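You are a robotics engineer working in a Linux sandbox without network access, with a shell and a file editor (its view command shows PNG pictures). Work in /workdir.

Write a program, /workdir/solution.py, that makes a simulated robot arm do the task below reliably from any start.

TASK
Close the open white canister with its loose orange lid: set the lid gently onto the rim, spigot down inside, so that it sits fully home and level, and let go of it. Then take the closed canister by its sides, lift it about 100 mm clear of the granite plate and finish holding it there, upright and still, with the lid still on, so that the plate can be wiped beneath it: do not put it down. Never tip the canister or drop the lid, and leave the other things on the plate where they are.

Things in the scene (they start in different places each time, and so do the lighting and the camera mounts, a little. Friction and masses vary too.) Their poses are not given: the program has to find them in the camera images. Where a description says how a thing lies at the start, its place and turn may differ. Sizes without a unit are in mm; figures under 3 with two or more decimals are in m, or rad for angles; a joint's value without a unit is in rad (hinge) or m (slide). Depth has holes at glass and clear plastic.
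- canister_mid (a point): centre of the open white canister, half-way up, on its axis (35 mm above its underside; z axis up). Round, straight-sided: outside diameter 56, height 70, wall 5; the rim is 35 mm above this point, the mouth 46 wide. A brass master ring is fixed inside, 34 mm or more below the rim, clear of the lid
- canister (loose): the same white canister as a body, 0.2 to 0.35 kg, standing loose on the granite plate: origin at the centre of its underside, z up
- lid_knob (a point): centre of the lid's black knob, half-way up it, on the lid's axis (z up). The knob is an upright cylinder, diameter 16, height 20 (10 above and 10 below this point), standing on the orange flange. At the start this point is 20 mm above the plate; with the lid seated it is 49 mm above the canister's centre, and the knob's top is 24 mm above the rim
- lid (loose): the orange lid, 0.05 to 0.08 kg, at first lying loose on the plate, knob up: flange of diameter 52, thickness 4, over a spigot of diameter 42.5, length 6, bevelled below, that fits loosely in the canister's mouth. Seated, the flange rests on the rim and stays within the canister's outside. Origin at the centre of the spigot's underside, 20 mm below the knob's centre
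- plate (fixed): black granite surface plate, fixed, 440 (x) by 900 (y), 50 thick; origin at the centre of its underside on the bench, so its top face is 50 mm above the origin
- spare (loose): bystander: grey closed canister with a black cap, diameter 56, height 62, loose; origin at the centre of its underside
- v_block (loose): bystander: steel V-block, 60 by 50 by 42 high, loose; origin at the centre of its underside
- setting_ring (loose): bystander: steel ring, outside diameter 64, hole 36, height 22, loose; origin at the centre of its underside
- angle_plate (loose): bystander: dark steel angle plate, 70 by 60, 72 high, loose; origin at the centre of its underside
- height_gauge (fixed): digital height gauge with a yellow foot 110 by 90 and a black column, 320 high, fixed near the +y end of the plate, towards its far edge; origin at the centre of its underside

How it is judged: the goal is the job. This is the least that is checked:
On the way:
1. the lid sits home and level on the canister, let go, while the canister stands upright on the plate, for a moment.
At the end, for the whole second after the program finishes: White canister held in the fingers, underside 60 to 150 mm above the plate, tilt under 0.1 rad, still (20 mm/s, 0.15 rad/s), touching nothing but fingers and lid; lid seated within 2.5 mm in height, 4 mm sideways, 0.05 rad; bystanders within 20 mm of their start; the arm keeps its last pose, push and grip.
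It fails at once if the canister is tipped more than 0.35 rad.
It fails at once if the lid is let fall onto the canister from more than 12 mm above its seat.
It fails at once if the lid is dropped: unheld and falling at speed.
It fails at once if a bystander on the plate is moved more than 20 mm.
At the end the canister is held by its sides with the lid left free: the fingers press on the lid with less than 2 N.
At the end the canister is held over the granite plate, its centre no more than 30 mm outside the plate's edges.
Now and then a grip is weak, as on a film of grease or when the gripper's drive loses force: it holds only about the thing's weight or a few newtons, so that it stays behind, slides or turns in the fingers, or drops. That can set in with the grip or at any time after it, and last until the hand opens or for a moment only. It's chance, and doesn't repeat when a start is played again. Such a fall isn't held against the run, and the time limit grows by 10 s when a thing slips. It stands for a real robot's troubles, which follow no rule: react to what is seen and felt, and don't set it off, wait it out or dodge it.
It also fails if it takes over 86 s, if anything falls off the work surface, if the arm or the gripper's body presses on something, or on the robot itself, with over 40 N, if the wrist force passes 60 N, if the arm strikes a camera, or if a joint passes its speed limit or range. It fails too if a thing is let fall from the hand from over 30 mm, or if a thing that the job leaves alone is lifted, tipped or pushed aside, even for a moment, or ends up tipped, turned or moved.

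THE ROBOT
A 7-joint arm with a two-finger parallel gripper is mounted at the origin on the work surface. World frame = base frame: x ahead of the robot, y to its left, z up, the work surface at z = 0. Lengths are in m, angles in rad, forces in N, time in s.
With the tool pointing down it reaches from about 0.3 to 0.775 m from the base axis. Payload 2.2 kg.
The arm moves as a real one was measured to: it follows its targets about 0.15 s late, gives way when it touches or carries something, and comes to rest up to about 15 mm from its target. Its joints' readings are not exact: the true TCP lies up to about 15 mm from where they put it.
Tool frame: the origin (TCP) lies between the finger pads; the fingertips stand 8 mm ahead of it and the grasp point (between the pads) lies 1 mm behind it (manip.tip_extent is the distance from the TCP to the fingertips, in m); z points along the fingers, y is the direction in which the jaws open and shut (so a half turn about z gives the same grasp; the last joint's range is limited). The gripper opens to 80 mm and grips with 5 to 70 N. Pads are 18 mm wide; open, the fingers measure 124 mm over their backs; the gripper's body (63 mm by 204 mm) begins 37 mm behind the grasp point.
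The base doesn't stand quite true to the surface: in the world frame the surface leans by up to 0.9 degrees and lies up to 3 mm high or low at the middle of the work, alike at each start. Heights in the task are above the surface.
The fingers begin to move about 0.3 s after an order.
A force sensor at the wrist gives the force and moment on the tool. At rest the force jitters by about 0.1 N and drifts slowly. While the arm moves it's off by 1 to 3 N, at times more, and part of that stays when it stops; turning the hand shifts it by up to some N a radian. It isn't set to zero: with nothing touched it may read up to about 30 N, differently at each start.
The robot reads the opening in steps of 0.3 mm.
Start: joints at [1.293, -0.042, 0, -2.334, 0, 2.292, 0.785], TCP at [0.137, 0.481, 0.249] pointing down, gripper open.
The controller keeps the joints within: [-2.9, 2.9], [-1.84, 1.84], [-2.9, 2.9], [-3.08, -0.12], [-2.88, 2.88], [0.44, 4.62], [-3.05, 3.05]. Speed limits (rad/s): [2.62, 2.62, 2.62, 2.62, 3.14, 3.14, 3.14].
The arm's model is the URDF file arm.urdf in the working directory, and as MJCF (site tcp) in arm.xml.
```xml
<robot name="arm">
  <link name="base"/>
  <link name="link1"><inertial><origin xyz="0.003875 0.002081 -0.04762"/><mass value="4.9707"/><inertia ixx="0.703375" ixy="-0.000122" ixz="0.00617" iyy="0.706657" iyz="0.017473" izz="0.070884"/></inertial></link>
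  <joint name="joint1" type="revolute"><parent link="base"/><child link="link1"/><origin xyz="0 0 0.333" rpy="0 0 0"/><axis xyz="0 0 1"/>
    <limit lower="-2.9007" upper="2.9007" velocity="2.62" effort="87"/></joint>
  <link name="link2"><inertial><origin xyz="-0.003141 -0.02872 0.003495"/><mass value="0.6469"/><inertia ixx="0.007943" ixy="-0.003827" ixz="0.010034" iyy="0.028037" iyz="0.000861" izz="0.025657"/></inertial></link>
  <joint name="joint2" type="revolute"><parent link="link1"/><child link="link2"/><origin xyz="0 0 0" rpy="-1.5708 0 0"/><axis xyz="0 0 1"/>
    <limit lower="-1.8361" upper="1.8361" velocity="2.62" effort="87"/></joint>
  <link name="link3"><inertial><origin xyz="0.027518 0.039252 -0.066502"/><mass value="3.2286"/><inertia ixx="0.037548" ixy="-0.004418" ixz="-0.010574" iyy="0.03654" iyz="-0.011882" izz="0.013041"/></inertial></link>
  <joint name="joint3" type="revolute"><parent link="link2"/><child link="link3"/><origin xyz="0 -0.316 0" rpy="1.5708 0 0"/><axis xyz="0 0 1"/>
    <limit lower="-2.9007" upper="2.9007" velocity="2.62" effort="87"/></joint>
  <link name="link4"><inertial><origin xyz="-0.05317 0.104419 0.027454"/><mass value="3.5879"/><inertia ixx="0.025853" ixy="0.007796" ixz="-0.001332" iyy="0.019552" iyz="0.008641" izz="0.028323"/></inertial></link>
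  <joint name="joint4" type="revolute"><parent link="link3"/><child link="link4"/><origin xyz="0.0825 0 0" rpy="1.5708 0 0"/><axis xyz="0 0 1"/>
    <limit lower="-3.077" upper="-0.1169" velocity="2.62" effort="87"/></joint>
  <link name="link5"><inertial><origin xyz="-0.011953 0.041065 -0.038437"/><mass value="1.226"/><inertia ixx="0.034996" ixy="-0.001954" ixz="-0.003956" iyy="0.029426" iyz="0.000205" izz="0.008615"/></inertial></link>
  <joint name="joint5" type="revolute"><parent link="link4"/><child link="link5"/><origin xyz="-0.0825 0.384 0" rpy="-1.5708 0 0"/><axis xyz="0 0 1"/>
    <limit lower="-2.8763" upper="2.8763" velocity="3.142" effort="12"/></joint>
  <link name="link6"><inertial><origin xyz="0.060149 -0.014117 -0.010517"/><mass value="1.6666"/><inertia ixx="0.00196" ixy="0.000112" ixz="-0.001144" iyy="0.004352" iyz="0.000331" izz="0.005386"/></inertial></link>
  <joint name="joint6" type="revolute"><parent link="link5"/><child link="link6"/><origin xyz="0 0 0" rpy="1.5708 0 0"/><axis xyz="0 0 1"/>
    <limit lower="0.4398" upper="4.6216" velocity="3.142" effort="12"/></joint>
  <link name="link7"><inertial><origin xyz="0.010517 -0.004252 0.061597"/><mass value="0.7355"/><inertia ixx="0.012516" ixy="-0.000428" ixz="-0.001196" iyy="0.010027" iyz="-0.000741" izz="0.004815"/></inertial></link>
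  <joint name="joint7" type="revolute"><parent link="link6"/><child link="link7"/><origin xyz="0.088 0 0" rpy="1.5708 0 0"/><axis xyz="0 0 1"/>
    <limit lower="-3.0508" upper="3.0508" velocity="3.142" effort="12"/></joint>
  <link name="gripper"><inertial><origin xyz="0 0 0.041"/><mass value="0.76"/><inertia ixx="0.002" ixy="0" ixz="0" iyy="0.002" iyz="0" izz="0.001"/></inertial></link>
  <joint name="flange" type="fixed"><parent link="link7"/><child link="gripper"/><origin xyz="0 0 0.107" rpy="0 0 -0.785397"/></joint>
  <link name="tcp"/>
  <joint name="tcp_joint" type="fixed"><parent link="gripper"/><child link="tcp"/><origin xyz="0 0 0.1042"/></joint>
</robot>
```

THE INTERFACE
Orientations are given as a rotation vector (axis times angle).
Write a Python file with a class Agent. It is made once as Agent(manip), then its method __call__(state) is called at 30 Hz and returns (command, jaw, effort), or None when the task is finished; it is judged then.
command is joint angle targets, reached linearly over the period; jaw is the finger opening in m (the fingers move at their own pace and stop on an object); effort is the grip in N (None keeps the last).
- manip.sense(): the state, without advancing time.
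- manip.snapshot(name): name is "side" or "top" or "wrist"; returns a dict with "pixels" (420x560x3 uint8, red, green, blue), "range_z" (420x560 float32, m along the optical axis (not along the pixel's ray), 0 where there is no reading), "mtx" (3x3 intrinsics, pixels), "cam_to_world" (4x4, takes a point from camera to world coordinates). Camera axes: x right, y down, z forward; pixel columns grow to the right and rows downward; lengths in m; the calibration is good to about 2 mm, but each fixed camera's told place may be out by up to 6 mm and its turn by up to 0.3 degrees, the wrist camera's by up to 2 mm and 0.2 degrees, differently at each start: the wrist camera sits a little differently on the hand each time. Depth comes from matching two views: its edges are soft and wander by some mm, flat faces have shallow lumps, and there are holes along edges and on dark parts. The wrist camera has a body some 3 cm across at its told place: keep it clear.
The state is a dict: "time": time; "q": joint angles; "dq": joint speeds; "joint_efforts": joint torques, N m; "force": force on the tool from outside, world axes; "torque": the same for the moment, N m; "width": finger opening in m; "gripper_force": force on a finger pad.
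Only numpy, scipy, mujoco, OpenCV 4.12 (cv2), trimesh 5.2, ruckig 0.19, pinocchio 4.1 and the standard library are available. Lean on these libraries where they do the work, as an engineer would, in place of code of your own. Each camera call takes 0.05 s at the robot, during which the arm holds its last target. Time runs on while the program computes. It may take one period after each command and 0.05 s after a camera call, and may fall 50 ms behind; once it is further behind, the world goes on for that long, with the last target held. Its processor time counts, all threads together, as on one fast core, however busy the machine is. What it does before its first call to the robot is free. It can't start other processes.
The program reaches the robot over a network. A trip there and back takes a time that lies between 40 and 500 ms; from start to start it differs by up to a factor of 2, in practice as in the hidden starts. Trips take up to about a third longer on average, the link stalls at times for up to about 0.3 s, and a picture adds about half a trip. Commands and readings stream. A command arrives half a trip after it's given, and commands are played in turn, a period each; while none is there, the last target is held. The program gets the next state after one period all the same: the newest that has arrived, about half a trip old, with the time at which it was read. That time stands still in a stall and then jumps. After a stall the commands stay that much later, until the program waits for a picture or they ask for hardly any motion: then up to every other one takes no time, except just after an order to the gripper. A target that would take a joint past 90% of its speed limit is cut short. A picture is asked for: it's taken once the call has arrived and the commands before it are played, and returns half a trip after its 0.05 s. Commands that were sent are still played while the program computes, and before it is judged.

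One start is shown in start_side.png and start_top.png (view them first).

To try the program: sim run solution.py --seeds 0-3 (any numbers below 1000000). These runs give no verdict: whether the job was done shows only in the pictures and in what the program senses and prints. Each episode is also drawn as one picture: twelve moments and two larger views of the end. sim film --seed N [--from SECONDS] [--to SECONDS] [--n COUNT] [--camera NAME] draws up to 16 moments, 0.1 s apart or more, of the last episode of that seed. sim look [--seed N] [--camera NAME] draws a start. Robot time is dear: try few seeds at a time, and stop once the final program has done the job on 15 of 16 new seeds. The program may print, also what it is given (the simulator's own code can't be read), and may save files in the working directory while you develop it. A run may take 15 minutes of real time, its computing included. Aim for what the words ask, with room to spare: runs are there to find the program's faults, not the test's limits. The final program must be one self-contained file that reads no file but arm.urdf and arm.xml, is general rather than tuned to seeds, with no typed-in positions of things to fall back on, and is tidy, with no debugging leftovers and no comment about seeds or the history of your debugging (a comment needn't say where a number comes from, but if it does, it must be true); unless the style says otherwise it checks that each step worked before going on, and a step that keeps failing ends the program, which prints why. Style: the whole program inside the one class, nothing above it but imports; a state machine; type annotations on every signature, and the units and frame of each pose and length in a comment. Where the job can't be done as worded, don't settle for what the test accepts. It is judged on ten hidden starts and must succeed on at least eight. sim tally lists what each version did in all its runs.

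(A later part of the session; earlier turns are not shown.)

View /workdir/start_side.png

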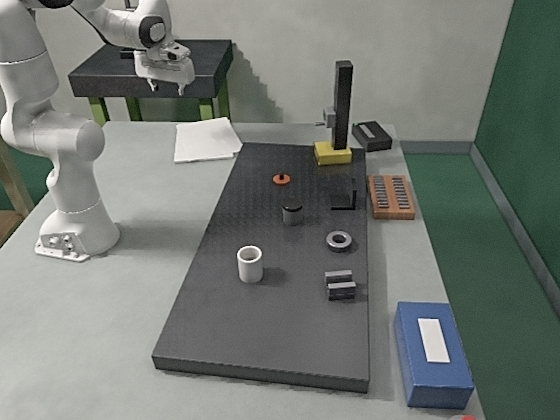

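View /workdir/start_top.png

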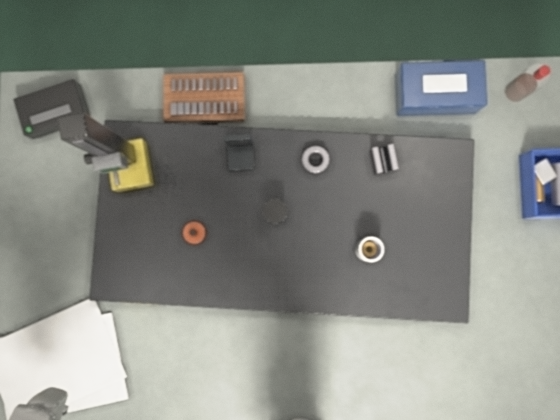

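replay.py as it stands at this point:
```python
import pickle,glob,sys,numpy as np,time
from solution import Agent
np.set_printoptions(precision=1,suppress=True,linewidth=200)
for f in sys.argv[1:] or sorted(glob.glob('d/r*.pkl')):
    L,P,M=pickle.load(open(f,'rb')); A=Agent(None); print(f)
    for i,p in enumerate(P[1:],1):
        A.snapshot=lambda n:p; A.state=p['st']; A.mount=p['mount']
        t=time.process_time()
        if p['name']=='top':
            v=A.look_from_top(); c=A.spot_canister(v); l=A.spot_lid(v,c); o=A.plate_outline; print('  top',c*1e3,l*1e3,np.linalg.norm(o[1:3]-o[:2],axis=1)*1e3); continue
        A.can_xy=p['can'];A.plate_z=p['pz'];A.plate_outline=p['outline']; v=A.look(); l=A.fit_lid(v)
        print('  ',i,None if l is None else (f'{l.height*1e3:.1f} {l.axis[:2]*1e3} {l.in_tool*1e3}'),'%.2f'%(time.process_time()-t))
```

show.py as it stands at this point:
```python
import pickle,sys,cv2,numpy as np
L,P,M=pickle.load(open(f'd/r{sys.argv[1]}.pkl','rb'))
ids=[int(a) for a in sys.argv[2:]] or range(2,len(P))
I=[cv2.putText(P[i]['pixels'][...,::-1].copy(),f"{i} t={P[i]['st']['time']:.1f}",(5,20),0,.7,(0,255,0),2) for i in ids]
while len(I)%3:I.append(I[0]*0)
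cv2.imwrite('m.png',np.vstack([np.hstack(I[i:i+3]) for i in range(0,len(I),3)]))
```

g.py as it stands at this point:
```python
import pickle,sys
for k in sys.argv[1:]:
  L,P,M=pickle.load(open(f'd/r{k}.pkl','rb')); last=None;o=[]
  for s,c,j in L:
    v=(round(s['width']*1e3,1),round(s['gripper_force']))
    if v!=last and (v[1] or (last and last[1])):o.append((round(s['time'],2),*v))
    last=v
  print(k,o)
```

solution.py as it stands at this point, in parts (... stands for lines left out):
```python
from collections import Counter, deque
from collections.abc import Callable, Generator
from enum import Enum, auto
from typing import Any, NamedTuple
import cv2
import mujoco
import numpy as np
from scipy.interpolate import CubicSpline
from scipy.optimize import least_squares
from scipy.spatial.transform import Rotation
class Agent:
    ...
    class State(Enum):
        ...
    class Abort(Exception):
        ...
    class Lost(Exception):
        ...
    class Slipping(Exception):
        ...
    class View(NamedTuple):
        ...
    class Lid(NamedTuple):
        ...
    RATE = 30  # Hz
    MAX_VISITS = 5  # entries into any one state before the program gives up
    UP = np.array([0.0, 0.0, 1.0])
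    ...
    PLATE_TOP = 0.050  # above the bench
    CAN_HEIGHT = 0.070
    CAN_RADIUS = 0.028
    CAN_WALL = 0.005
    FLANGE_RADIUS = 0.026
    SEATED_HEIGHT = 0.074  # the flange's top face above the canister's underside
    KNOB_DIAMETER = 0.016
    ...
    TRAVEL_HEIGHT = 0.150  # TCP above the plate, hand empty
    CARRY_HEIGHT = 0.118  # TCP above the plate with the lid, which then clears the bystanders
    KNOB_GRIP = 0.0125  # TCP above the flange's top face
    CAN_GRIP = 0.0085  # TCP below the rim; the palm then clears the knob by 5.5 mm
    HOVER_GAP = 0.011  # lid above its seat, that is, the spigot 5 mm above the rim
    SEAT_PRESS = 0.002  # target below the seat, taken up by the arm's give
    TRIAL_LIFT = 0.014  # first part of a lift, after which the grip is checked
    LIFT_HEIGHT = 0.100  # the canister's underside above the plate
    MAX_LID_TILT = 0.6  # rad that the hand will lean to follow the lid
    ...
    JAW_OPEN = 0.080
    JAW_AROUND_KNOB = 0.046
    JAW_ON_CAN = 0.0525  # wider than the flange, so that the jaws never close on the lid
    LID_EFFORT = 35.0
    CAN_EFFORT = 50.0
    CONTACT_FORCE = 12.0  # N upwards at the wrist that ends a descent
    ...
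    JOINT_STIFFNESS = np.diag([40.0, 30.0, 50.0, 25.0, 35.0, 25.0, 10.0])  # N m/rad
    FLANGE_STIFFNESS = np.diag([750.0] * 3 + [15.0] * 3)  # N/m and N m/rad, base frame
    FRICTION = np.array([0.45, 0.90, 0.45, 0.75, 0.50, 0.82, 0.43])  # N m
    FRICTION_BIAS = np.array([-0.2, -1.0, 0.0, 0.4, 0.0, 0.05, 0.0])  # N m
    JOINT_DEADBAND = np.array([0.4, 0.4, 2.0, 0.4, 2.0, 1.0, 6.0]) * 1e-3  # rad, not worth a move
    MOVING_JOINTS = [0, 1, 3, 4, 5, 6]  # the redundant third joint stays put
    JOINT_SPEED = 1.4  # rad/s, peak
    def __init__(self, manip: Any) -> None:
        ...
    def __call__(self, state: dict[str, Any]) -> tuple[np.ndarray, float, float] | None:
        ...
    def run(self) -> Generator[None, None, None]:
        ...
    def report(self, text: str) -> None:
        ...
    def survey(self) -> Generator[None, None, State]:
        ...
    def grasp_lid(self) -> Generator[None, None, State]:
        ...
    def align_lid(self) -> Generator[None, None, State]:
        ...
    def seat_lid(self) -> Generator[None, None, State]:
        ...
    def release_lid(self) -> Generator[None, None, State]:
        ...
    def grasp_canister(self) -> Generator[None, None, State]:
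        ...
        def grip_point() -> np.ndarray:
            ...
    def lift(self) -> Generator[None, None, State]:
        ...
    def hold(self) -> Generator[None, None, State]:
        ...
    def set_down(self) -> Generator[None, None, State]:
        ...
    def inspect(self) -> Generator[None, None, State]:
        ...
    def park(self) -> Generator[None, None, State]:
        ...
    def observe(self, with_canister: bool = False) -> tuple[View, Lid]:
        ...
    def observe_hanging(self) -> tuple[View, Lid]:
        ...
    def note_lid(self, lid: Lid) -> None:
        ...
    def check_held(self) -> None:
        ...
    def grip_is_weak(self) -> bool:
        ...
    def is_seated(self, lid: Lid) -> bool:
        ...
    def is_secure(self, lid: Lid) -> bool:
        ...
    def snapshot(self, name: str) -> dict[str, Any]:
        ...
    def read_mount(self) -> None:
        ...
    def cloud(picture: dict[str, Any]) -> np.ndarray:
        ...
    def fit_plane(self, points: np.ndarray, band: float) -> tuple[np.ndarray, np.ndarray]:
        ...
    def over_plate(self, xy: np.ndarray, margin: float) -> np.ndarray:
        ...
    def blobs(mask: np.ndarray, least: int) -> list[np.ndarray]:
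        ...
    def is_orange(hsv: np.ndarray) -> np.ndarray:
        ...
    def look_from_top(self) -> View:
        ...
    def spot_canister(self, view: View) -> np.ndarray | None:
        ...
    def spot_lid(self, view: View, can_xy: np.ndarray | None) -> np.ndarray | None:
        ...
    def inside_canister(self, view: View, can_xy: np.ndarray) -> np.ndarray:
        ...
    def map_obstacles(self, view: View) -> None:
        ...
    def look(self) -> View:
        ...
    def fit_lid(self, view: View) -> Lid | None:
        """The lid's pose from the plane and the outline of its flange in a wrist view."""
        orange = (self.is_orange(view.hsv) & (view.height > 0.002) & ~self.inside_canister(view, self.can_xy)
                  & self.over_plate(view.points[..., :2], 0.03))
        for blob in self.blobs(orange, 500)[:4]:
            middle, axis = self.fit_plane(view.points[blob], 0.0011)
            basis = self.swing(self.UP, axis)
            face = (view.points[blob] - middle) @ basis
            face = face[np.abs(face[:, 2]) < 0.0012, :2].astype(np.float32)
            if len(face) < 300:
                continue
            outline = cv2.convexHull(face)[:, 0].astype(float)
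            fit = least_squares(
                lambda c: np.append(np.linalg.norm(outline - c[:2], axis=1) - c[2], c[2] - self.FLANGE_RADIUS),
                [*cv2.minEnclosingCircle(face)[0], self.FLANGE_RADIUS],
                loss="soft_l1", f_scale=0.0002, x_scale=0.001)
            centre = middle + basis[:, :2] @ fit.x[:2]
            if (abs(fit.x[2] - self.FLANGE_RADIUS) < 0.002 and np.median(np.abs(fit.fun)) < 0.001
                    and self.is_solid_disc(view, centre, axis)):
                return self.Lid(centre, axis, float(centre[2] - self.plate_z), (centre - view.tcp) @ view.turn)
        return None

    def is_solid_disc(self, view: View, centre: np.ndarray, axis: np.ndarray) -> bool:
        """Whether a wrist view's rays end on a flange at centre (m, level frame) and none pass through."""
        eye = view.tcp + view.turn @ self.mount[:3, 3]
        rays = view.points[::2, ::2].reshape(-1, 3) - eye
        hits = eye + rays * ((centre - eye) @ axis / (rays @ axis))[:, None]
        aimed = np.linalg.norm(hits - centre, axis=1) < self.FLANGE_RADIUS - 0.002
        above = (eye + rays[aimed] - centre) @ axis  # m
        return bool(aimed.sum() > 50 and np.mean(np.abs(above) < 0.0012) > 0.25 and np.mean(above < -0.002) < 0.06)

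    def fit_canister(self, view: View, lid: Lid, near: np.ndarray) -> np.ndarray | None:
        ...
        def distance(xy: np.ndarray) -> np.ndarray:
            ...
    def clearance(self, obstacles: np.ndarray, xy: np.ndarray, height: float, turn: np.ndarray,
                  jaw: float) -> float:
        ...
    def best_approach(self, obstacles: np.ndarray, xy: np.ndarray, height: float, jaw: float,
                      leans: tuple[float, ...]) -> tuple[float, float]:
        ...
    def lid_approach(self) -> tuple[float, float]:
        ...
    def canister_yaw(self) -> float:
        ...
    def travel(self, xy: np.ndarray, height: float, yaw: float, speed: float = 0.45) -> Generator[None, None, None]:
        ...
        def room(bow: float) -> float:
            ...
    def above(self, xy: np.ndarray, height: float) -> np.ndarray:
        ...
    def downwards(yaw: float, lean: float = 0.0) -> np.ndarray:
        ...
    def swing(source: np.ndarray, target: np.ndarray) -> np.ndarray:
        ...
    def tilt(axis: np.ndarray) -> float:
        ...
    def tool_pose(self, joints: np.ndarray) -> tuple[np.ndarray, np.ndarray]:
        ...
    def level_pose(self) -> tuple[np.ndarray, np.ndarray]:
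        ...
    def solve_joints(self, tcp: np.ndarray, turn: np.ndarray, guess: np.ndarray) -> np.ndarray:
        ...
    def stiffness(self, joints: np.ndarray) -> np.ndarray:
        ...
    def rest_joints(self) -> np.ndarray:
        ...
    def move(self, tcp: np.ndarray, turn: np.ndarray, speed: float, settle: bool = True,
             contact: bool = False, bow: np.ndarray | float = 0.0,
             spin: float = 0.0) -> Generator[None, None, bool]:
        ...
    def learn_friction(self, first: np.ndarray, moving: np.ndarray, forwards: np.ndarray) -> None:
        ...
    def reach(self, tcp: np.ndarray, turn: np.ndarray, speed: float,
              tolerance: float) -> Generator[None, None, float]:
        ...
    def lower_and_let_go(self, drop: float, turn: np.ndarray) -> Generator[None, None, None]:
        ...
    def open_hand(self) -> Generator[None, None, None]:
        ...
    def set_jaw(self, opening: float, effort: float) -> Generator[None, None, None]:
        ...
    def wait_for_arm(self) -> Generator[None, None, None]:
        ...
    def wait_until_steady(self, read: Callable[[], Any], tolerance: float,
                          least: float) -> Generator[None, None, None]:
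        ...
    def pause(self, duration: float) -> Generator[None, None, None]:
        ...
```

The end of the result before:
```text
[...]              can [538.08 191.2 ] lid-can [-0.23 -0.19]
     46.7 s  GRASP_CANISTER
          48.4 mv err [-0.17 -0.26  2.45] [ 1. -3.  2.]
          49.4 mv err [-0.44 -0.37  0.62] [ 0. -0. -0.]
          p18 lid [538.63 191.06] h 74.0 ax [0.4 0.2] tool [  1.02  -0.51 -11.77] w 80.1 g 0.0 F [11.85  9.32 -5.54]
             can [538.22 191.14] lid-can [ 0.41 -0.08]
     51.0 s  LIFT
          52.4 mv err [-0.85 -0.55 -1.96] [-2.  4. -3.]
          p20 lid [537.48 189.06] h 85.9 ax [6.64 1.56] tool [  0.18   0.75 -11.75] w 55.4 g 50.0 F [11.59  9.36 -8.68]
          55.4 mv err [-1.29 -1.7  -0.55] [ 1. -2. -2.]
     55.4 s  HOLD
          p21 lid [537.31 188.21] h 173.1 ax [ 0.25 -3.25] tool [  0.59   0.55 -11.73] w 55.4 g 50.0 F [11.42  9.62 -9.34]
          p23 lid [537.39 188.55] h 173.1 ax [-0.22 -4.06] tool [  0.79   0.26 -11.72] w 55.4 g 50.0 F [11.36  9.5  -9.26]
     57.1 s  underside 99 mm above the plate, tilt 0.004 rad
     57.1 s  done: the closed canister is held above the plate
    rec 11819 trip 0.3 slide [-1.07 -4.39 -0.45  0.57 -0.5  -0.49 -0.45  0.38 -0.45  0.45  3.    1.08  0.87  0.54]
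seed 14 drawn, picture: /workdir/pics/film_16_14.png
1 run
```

```bash
cd /workdir; python replay.py d/r11819.pkl | tail -7; python show.py 11819 8 18 19 20 22 23; grep -n "weak_periods\|grip_z" dev2.py; python g.py 11819; python -c "
import pickle
L,P,M=pickle.load(open('d/r11819.pkl','rb'));print([(p['name'],round(p['st']['time'],2)) for p in P][17:],M)"
```

View /workdir/m.png

```text
   17 74.0 [0.  0.9] [ 0.7 -0.5 13.9] 0.05
   18 74.0 [0.4 0.2] [  1.   -0.5 -11.8] 0.05
   19 None 0.06
   20 85.9 [6.6 1.6] [  0.2   0.8 -11.8] 0.06
   21 173.1 [ 0.2 -3.2] [  0.6   0.5 -11.7] 0.05
   22 None 0.06
   23 173.1 [-0.2 -4.1] [  0.8   0.3 -11.7] 0.05
116:        self.weak_periods: int | None = None  # in a row, counted while the canister is lifted
137:        self.grip_z = 0.0  # the TCP as the canister was gripped, m, base frame
299:        self.lid_in_tool, self.grip_z = lid.in_tool, float(view.tcp[2])
419:        if self.weak_periods is not None:
420:            self.weak_periods = self.weak_periods + 1 if self.grip_is_weak() else 0
421:            if self.weak_periods > 5:
949:        if s.weak_periods is not None and s.n3==0 and s.level_pose()[0][2]>s.grip_z+.03: return True
11819 [(9.86, 15.0, 35), (24.23, 16.0, 1), (24.27, 17.8, 0), (33.82, 15.0, 35), (45.3, 15.7, 8), (45.33, 17.2, 0), (50.82, 55.7, 38), (50.84, 55.4, 50)]
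[('wrist', 46.74), ('wrist', 49.89), ('wrist', 52.82), ('wrist', 53.3), ('wrist', 55.83), ('wrist', 56.57), ('wrist', 57.02)] [(0.3, 'SURVEY'), (0.7583, 'GRASP_LID'), (14.475, 'ALIGN_LID'), (21.0167, 'SEAT_LID'), (23.6417, 'RELEASE_LID'), (25.6167, 'the lid is not seated'), (25.6167, 'INSPECT'), (27.8917, 'GRASP_LID'), (35.9667, 'ALIGN_LID'), (42.1583, 'SEAT_LID'), (44.65, 'RELEASE_LID'), (46.7417, 'GRASP_CANISTER'), (51.0167, 'LIFT'), (55.375, 'HOLD'), (57.1167, 'underside 99 mm above the plate, tilt 0.004 rad'), (57.1167, 'done: the closed canister is held above the plate')]
```

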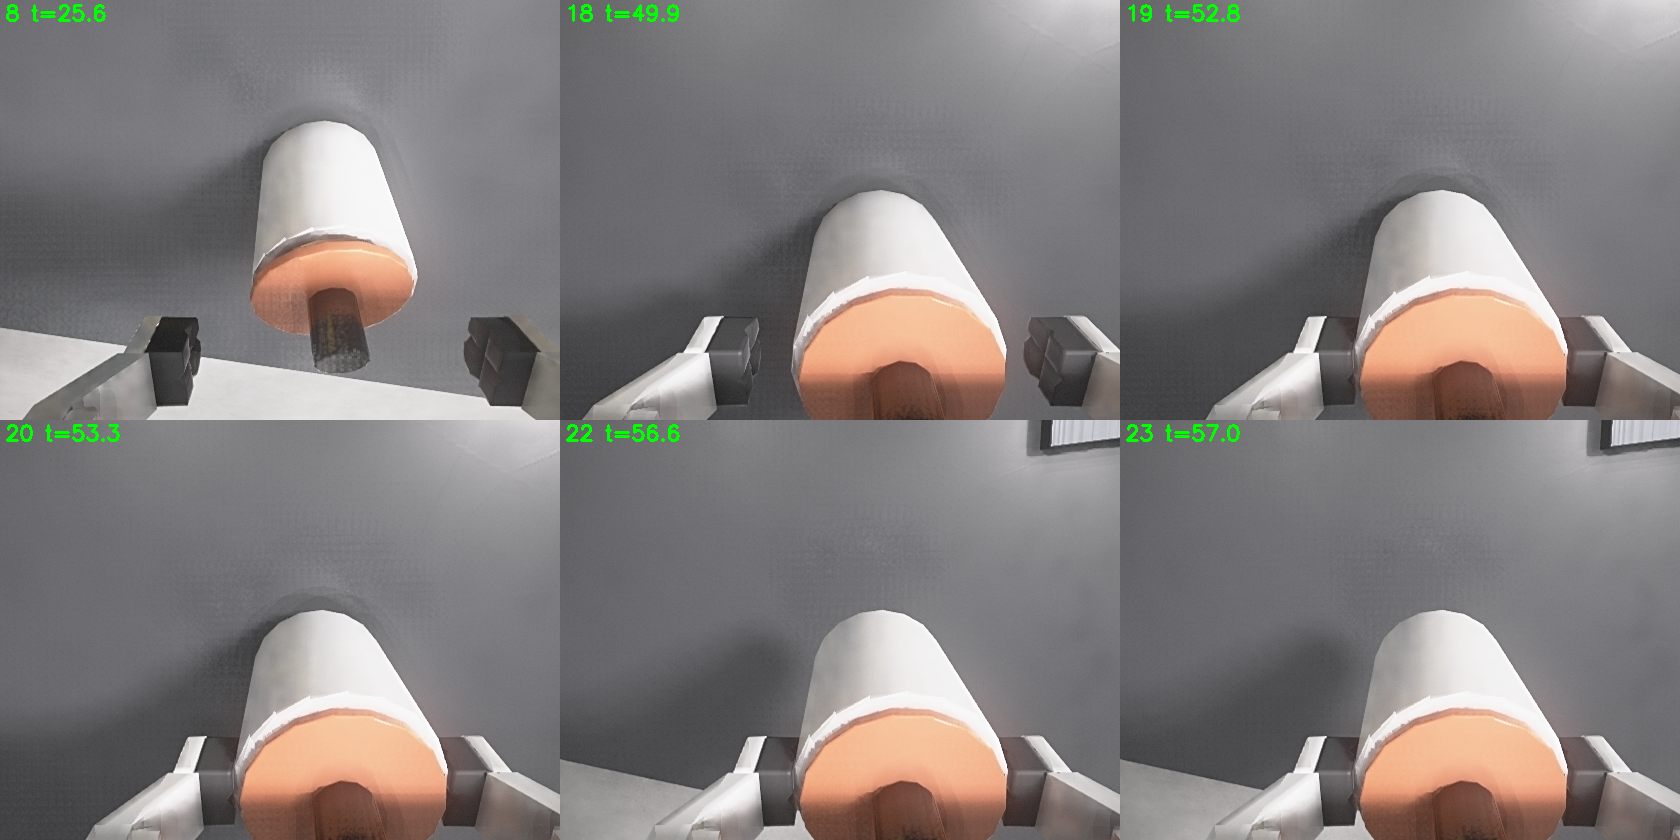

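```bash
cd /workdir; head -8 ed.py > head.txt; python - <<'E'
import ast
src=open('ed2.py').read(); t=ast.parse(src)
calls=[ast.get_source_segment(src,n) for n in t.body if isinstance(n,ast.Expr) and getattr(n.value.func,'id','')=='block']
open('ed3.py','w').write(open('head.txt').read()+'\n'.join(calls)+'\n')
E
cat >> ed3.py <<'E'
block("            face = (view.points[blob] - middle) @ basis","    def is_solid_disc",'''            face = np.zeros(blob.shape, np.uint8)
            face[blob] = np.abs((view.points[blob] - middle) @ axis) < 0.0012
            contours, _ = cv2.findContours(face, cv2.RETR_EXTERNAL, cv2.CHAIN_APPROX_NONE)
            columns, rows = np.vstack(contours)[:, 0].T
            offset = self.fit_flange_outline(((view.points[rows, columns] - middle) @ basis)[:, :2])
            if offset is None:
                continue
            centre = middle + basis[:, :2] @ offset
            if self.is_solid_disc(view, centre, axis):
                return self.Lid(centre, axis, float(centre[2] - self.plate_z), (centre - view.tcp) @ view.turn)
        return None

    def fit_flange_outline(self, outline: np.ndarray) -> np.ndarray | None:
        """The centre of the flange-sized circle through most outline points; m, in the flange's plane."""
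        radius = self.FLANGE_RADIUS - 0.0003  # depth edges are eaten away a little
        a, b = self.random.choice(outline, (2, 400))
        chords = np.linalg.norm(b - a, axis=1, keepdims=True) + 1e-9
        across = (b - a)[:, ::-1] * [1, -1] / chords
        centres = (a + b) / 2 + across * np.sqrt(np.maximum(radius ** 2 - chords ** 2 / 4, 0))
        gaps = np.linalg.norm(outline - centres[:, None], axis=2) - radius
        centre = centres[np.argmax((np.abs(gaps) < 0.0007).sum(axis=1) - (gaps > 0.002).sum(axis=1))]
        for _ in range(2):
            arc = outline[np.abs(np.linalg.norm(outline - centre, axis=1) - radius) < 0.001]
            if len(arc) < 40:
                return None
            centre = least_squares(lambda c: np.linalg.norm(arc - c, axis=1) - radius, centre,
                                   loss="soft_l1", f_scale=0.0003, x_scale=0.001).x
        sectors = np.unique(np.floor(np.degrees(np.arctan2(*(arc - centre).T)) / 10))
        return centre if len(sectors) >= 12 else None

''')
open('solution.py','w').write(s)
E
python replay.py > before.txt; python ed3.py; python replay.py > after.txt; grep -c . after.txt; grep None after.txt; paste before.txt after.txt | cut -c1-150 | head -90;  grep -n "weak_periods" solution.py
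```

```text
213
d/r11819.pkl	d/r11819.pkl
  top [530.4 202.5] [518.4   4.    8.9] [897.9 439.1]	  top [530.4 202.5] [518.4   4.    8.9] [897.9 439.1]
   2 9.9 [-0.1 -1.9] [  5.1   9.9 134.5] 0.04	   2 9.9 [-0.1 -1.9] [  4.    9.4 134.6] 0.04
   3 9.9 [ 1.1 -0.7] [16.4  4.2 46. ] 0.04	   3 9.9 [ 1.  -0.7] [16.   4.3 46.1] 0.04
   4 22.9 [5.  0.6] [ 6.2 -0.5 13.2] 0.04	   4 22.9 [5.  0.6] [ 5.3 -0.5 13.6] 0.04
   5 105.9 [-308.8 -109.2] [ 6.5 -0.6 13.1] 0.04	   5 105.5 [-308.8 -109.2] [ 5.3 -0.5 13.5] 0.05
   6 103.0 [ 0.3 -2.7] [ 6.4 -0.6 13.2] 0.04	   6 103.0 [ 0.3 -2.7] [ 5.4 -0.6 13.6] 0.04
   7 85.9 [ 0.3 -3.4] [ 6.4 -0.6 13.2] 0.04	   7 85.9 [ 0.3 -3.4] [ 5.4 -0.5 13.6] 0.04
   8 76.6 [-91.7 -95.2] [ 6.   0.4 17.2] 0.04	   8 76.6 [-91.7 -95.2] [ 5.6  0.2 17.4] 0.04
   9 76.5 [-96.  -98.9] [ 1.2 -2.4 76.3] 0.03	   9 76.5 [-96.  -98.9] [ 1.5 -1.9 76.3] 0.04
   10 76.4 [-93.2 -99. ] [ 1.2 -2.3 76.3] 0.03	   10 76.5 [-93.3 -99.1] [ 1.3 -2.3 76.3] 0.04
   11 76.5 [-93.7 -97.8] [-0.5 -2.8 44.4] 0.04	   11 76.5 [-93.7 -97.9] [-0.5 -3.  44.4] 0.04
   12 85.9 [-81.8 -95.9] [ 1.2 -0.6 13.5] 0.04	   12 85.8 [-81.8 -96. ] [ 0.2 -0.4 13.5] 0.04
   13 93.2 [-85.5 -96. ] [ 1.3 -0.7 13.5] 0.04	   13 93.0 [-85.5 -95.9] [ 0.1 -0.5 13.5] 0.04
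   14 103.7 [-1.3 -2.8] [ 1.2 -0.6 13.5] 0.04	   14 103.7 [-1.3 -2.8] [ 0.1 -0.6 13.5] 0.04
   15 85.1 [-2.9 -2.4] [ 1.2 -0.5 13.5] 0.04	   15 85.1 [-3.  -2.4] [ 0.2 -0.4 13.5] 0.04
   16 74.4 [-4.  -2.6] [ 1.  -0.6 13.5] 0.04	   16 74.4 [-4.  -2.6] [ 0.2 -0.5 13.5] 0.04
   17 74.0 [0.  0.9] [ 0.7 -0.5 13.9] 0.05	   17 74.0 [0.  0.9] [ 0.4 -0.5 13.9] 0.04
   18 74.0 [0.4 0.2] [  1.   -0.5 -11.8] 0.05	   18 74.0 [0.4 0.2] [  0.1  -0.5 -11.8] 0.05
   19 None 0.06	   19 85.8 [5.4 1.5] [  0.1  -0.2 -11.7] 0.05
   20 85.9 [6.6 1.6] [  0.2   0.8 -11.8] 0.06	   20 85.9 [6.6 1.4] [  0.2  -0.1 -11.8] 0.05
   21 173.1 [ 0.2 -3.2] [  0.6   0.5 -11.7] 0.05	   21 173.1 [ 0.3 -3.3] [  0.2  -0.1 -11.7] 0.05
   22 None 0.06	   22 173.1 [ 0.3 -2.9] [  0.2  -0.1 -11.7] 0.05
   23 173.1 [-0.2 -4.1] [  0.8   0.3 -11.7] 0.06	   23 173.1 [-0.2 -4.1] [  0.2  -0.1 -11.7] 0.05
d/r14308.pkl	d/r14308.pkl
  top [529.3 -10.7] [ 386.1 -289.7    8.9] [439.  899.6]	  top [529.3 -10.7] [ 386.1 -289.7    8.9] [439.  899.6]
   2 9.9 [ 2.4 -0.2] [  8.2  -1.1 131.7] 0.03	   2 9.9 [ 2.4 -0.2] [  7.6  -2.1 131.7] 0.04
   3 9.9 [0.1 0.3] [ 1.4 -1.2 48.2] 0.04	   3 9.9 [0.1 0.3] [ 1.4 -0.4 48.2] 0.04
   4 23.5 [ 3.7 -2.9] [ 0.6 -0.8 13. ] 0.04	   4 23.5 [ 3.7 -2.9] [-0.3 -0.4 13. ] 0.04
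   5 105.7 [13.3 -0.2] [ 1.2 -0.9 12.9] 0.04	   5 105.7 [13.4 -0.2] [-0.3 -0.5 12.9] 0.05
   6 84.7 [11.9  0.2] [ 1.3 -0.9 12.9] 0.04	   6 84.7 [11.8  0.2] [-0.3 -0.4 12.9] 0.04
   7 84.8 [8.2 0. ] [ 0.9 -0.8 13. ] 0.04	   7 84.9 [8.2 0. ] [-0.3 -0.4 13. ] 0.04
   8 73.8 [6.1 0.2] [ 0.8 -0.8 12.9] 0.05	   8 73.8 [6.2 0.2] [-0.2 -0.5 12.9] 0.04
   9 73.7 [ 0.7 -0.5] [ 0.8 -0.7 11.7] 0.04	   9 73.7 [ 0.7 -0.6] [ 0.3 -0.4 11.7] 0.04
   10 73.8 [3.4 2.3] [  0.1  -0.6 -12.8] 0.05	   10 73.8 [3.5 2.4] [ -1.2  -0.5 -12.8] 0.04
   11 85.8 [ 7.1 -0.4] [ -0.1  -0.5 -12.7] 0.05	   11 85.8 [ 7.2 -0.4] [ -1.2  -0.3 -12.7] 0.04
   12 172.9 [ 0.  -3.3] [ -0.2  -0.3 -12.7] 0.05	   12 172.9 [-0.  -3.3] [ -1.2  -0.4 -12.7] 0.04
   13 172.9 [ 0.5 -3.3] [ -0.2  -0.4 -12.7] 0.05	   13 172.9 [ 0.6 -3.3] [ -1.2  -0.4 -12.7] 0.04
d/r21497.pkl	d/r21497.pkl
  top [ 530.4 -169.3] [605.1 205.9   9.8] [440.7 895. ]	  top [ 530.4 -169.3] [605.1 205.9   9.8] [440.7 895. ]
   2 9.9 [1.5 1.9] [  6.9   7.7 137.9] 0.04	   2 9.9 [1.5 1.9] [  6.3   6.7 137.9] 0.03
   3 9.9 [-1.3 -0.4] [ 0.6  1.5 42.7] 0.04	   3 9.9 [-1.3 -0.4] [ 0.4  1.8 42.7] 0.04
   4 20.8 [9.6 3.4] [ 0.6 -1.  12.4] 0.05	   4 20.8 [9.  3.1] [-0.6 -0.8 12.4] 0.04
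   5 101.9 [-0.2 -9.3] [ 0.7 -1.1 12.4] 0.04	   5 101.9 [-0.2 -9.3] [-0.6 -0.6 12.4] 0.04
   6 91.8 [  2.5 -10.4] [ 0.6 -1.1 12.4] 0.05	   6 91.8 [  2.5 -10.5] [-0.6 -0.8 12.4] 0.04
   7 85.3 [ 0.7 -9.6] [ 0.6 -1.1 12.4] 0.04	   7 85.3 [ 0.4 -9.6] [-0.6 -0.8 12.4] 0.04
   8 74.1 [-0.4 -6.7] [ 0.4 -1.  12.4] 0.04	   8 74.1 [-0.5 -6.7] [-0.6 -0.8 12.4] 0.04
   9 74.0 [2.4 0.3] [ 0.4 -1.  12.2] 0.04	   9 74.0 [2.4 0.3] [-0.3 -0.8 12.2] 0.04
   10 74.0 [3.6 0.2] [  0.5  -1.  -12.6] 0.05	   10 74.0 [3.6 0.2] [ -0.8  -0.8 -12.6] 0.04
   11 88.5 [ 7.4 -0.8] [  0.6  -1.  -12.6] 0.05	   11 88.6 [ 7.3 -0.8] [ -0.7  -0.6 -12.6] 0.05
   12 173.2 [ 0.  -1.9] [  0.9  -0.9 -12.5] 0.06	   12 173.2 [ 0.  -1.9] [ -0.7  -0.6 -12.5] 0.05
   13 173.3 [ 1.8 -1.5] [  0.6  -1.  -12.5] 0.05	   13 173.3 [ 1.8 -1.5] [ -0.7  -0.7 -12.5] 0.05
d/r2743.pkl	d/r2743.pkl
  top [525.5 209. ] [491.7  35.4   8.8] [897.6 437.6]	  top [525.5 209. ] [491.7  35.4   8.8] [897.6 437.6]
   2 9.9 [-0.2 -1.9] [  9.5  10.9 134.8] 0.03	   2 9.9 [-0.2 -1.9] [  8.9  10.  134.8] 0.04
   3 9.9 [-0.1 -0.9] [ 0.5  1.  42.9] 0.04	   3 9.9 [-0.1 -0.9] [ 0.4  0.6 42.9] 0.04
   4 21.4 [9.1 0.5] [ 0.2 -2.3 12.7] 0.05	   4 21.4 [9.  0.5] [-0.7 -2.2 12.6] 0.04
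   5 104.7 [ 8.2 -2. ] [ 0.2 -2.5 12.7] 0.04	   5 104.7 [ 8.3 -1.9] [-0.8 -2.4 12.7] 0.04
   6 93.5 [ 7.8 -3.3] [ 0.4 -2.4 12.7] 0.05	   6 93.5 [ 8.1 -3.1] [-0.8 -2.3 12.7] 0.04
   7 85.0 [ 7.9 -2.1] [ 0.4 -2.4 12.7] 0.04	   7 85.0 [ 7.9 -2.1] [-0.8 -2.3 12.7] 0.04
   8 74.1 [ 6.5 -1.7] [ 0.  -2.2 12.7] 0.04	   8 74.1 [ 6.6 -1.7] [-0.7 -2.2 12.7] 0.04
   9 73.9 [ 0.8 -0.5] [-0.3 -2.2 12.8] 0.05	   9 73.9 [ 0.8 -0.4] [-0.6 -2.2 12.8] 0.04
   10 73.9 [1.3 0.1] [ -0.8  -2.3 -12.4] 0.05	   10 73.9 [1.3 0.1] [ -1.8  -2.3 -12.4] 0.05
   11 86.6 [6.9 2.2] [ -1.   -2.2 -12.4] 0.05	   11 86.6 [6.9 2.2] [ -1.8  -2.3 -12.4] 0.05
   12 173.3 [ 0.8 -2.5] [ -0.8  -2.5 -12.4] 0.05	   12 173.3 [ 0.7 -2.5] [ -1.8  -2.3 -12.4] 0.04
   13 173.3 [ 0.8 -3.3] [ -1.   -2.4 -12.4] 0.05	   13 173.3 [ 0.8 -3.3] [ -1.8  -2.3 -12.4] 0.04
d/r365.pkl	d/r365.pkl
  top [477.8 234.2] [502.6  41.4   9.6] [896.  438.1]	  top [477.8 234.2] [502.6  41.4   9.6] [896.  438.1]
   2 9.9 [ 0.  -2.3] [  4.8   0.2 134.7] 0.03	   2 9.9 [ 0.  -2.3] [  3.7   0.1 134.7] 0.03
   3 9.9 [0.4 0.3] [ 0.6 -1.1 48.2] 0.04	   3 9.9 [0.4 0.3] [ 0.5 -0.2 48.2] 0.04
   4 None 0.04	   4 22.6 [3.  1.9] [-0.6 -1.4 12.8] 0.04
   5 22.6 [3.6 1.9] [ 0.8 -1.9 12.8] 0.04	   5 22.7 [3.6 1.9] [-0.6 -1.4 12.7] 0.04
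   6 106.0 [6.2 1.3] [ 0.9 -2.1 12.8] 0.04	   6 106.0 [6.1 1.2] [-0.6 -1.4 12.8] 0.04
   7 84.2 [5.3 1.4] [ 0.9 -2.1 12.8] 0.04	   7 84.2 [5.2 1.4] [-0.6 -1.4 12.8] 0.04
   8 85.3 [5.9 1.1] [ 0.9 -2.  12.8] 0.04	   8 85.3 [5.8 1. ] [-0.6 -1.4 12.8] 0.04
   9 73.9 [3.  1.9] [ 0.4 -1.9 12.8] 0.04	   9 73.9 [2.7 1.9] [-0.6 -1.6 12.8] 0.04
   10 73.9 [1.3 1.9] [-0.  -1.8 12.8] 0.04	   10 73.9 [1.3 1.9] [-0.4 -1.5 12.8] 0.04
   11 73.9 [2.7 2.3] [  0.5  -1.6 -11.6] 0.05	   11 73.9 [2.8 2.2] [ -0.8  -1.2 -11.6] 0.04
   12 86.3 [7.9 5. ] [  0.2  -1.4 -11.6] 0.05	   12 86.3 [7.9 5.1] [ -0.9  -1.2 -11.6] 0.05
   13 173.1 [ 1.3 -2.4] [  0.5  -1.4 -11.6] 0.05	   13 173.1 [ 1.3 -2.4] [ -0.8  -1.2 -11.6] 0.04
   14 173.2 [ 1.4 -2.7] [  0.5  -1.4 -11.6] 0.05	   14 173.2 [ 1.4 -2.7] [ -0.8  -1.3 -11.6] 0.04
d/r4215.pkl	d/r4215.pkl
  top [505.9 273.1] [ 532.4 -132.1    9.5] [438.6 897.6]	  top [505.9 273.1] [ 532.4 -132.1    9.5] [438.6 897.6]
   2 9.9 [2.8 1.6] [  9.2   7.9 133.4] 0.04	   2 9.9 [2.8 1.6] [  9.1   9.1 133.3] 0.04
   3 9.9 [ 0.2 -0. ] [ 0.7  1.1 42.8] 0.04	   3 9.9 [0.2 0. ] [ 0.5  0.7 42.8] 0.04
   4 21.3 [ 9.6 -1.7] [ 0.7 -0.6 12.7] 0.04	   4 21.3 [ 9.9 -1.6] [-0.4 -0.3 12.7] 0.04
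   5 108.9 [15.7  6.7] [ 0.5 -0.5 12.7] 0.04	   5 108.9 [15.5  6.6] [-0.5 -0.3 12.7] 0.04
   6 91.4 [1.  1.2] [ 0.7 -0.7 12.7] 0.05	   6 91.4 [1.1 1.2] [-0.4 -0.3 12.7] 0.04
   7 85.0 [-0.9  2.3] [ 0.6 -0.6 12.7] 0.04	   7 85.0 [-0.9  2.3] [-0.5 -0.3 12.7] 0.04
   8 73.8 [4.4 1.9] [ 0.4 -0.6 12.7] 0.04	   8 73.8 [4.  1.7] [-0.5 -0.4 12.7] 0.04
116:        self.weak_periods: int | None = None  # in a row, counted while the canister is lifted
309:        self.weak_periods = 0
335:        self.weak_periods = None
349:        self.weak_periods = None
420:        if self.weak_periods is not None:
421:            self.weak_periods = self.weak_periods + 1 if self.grip_is_weak() else 0
422:            if self.weak_periods > 5:
```

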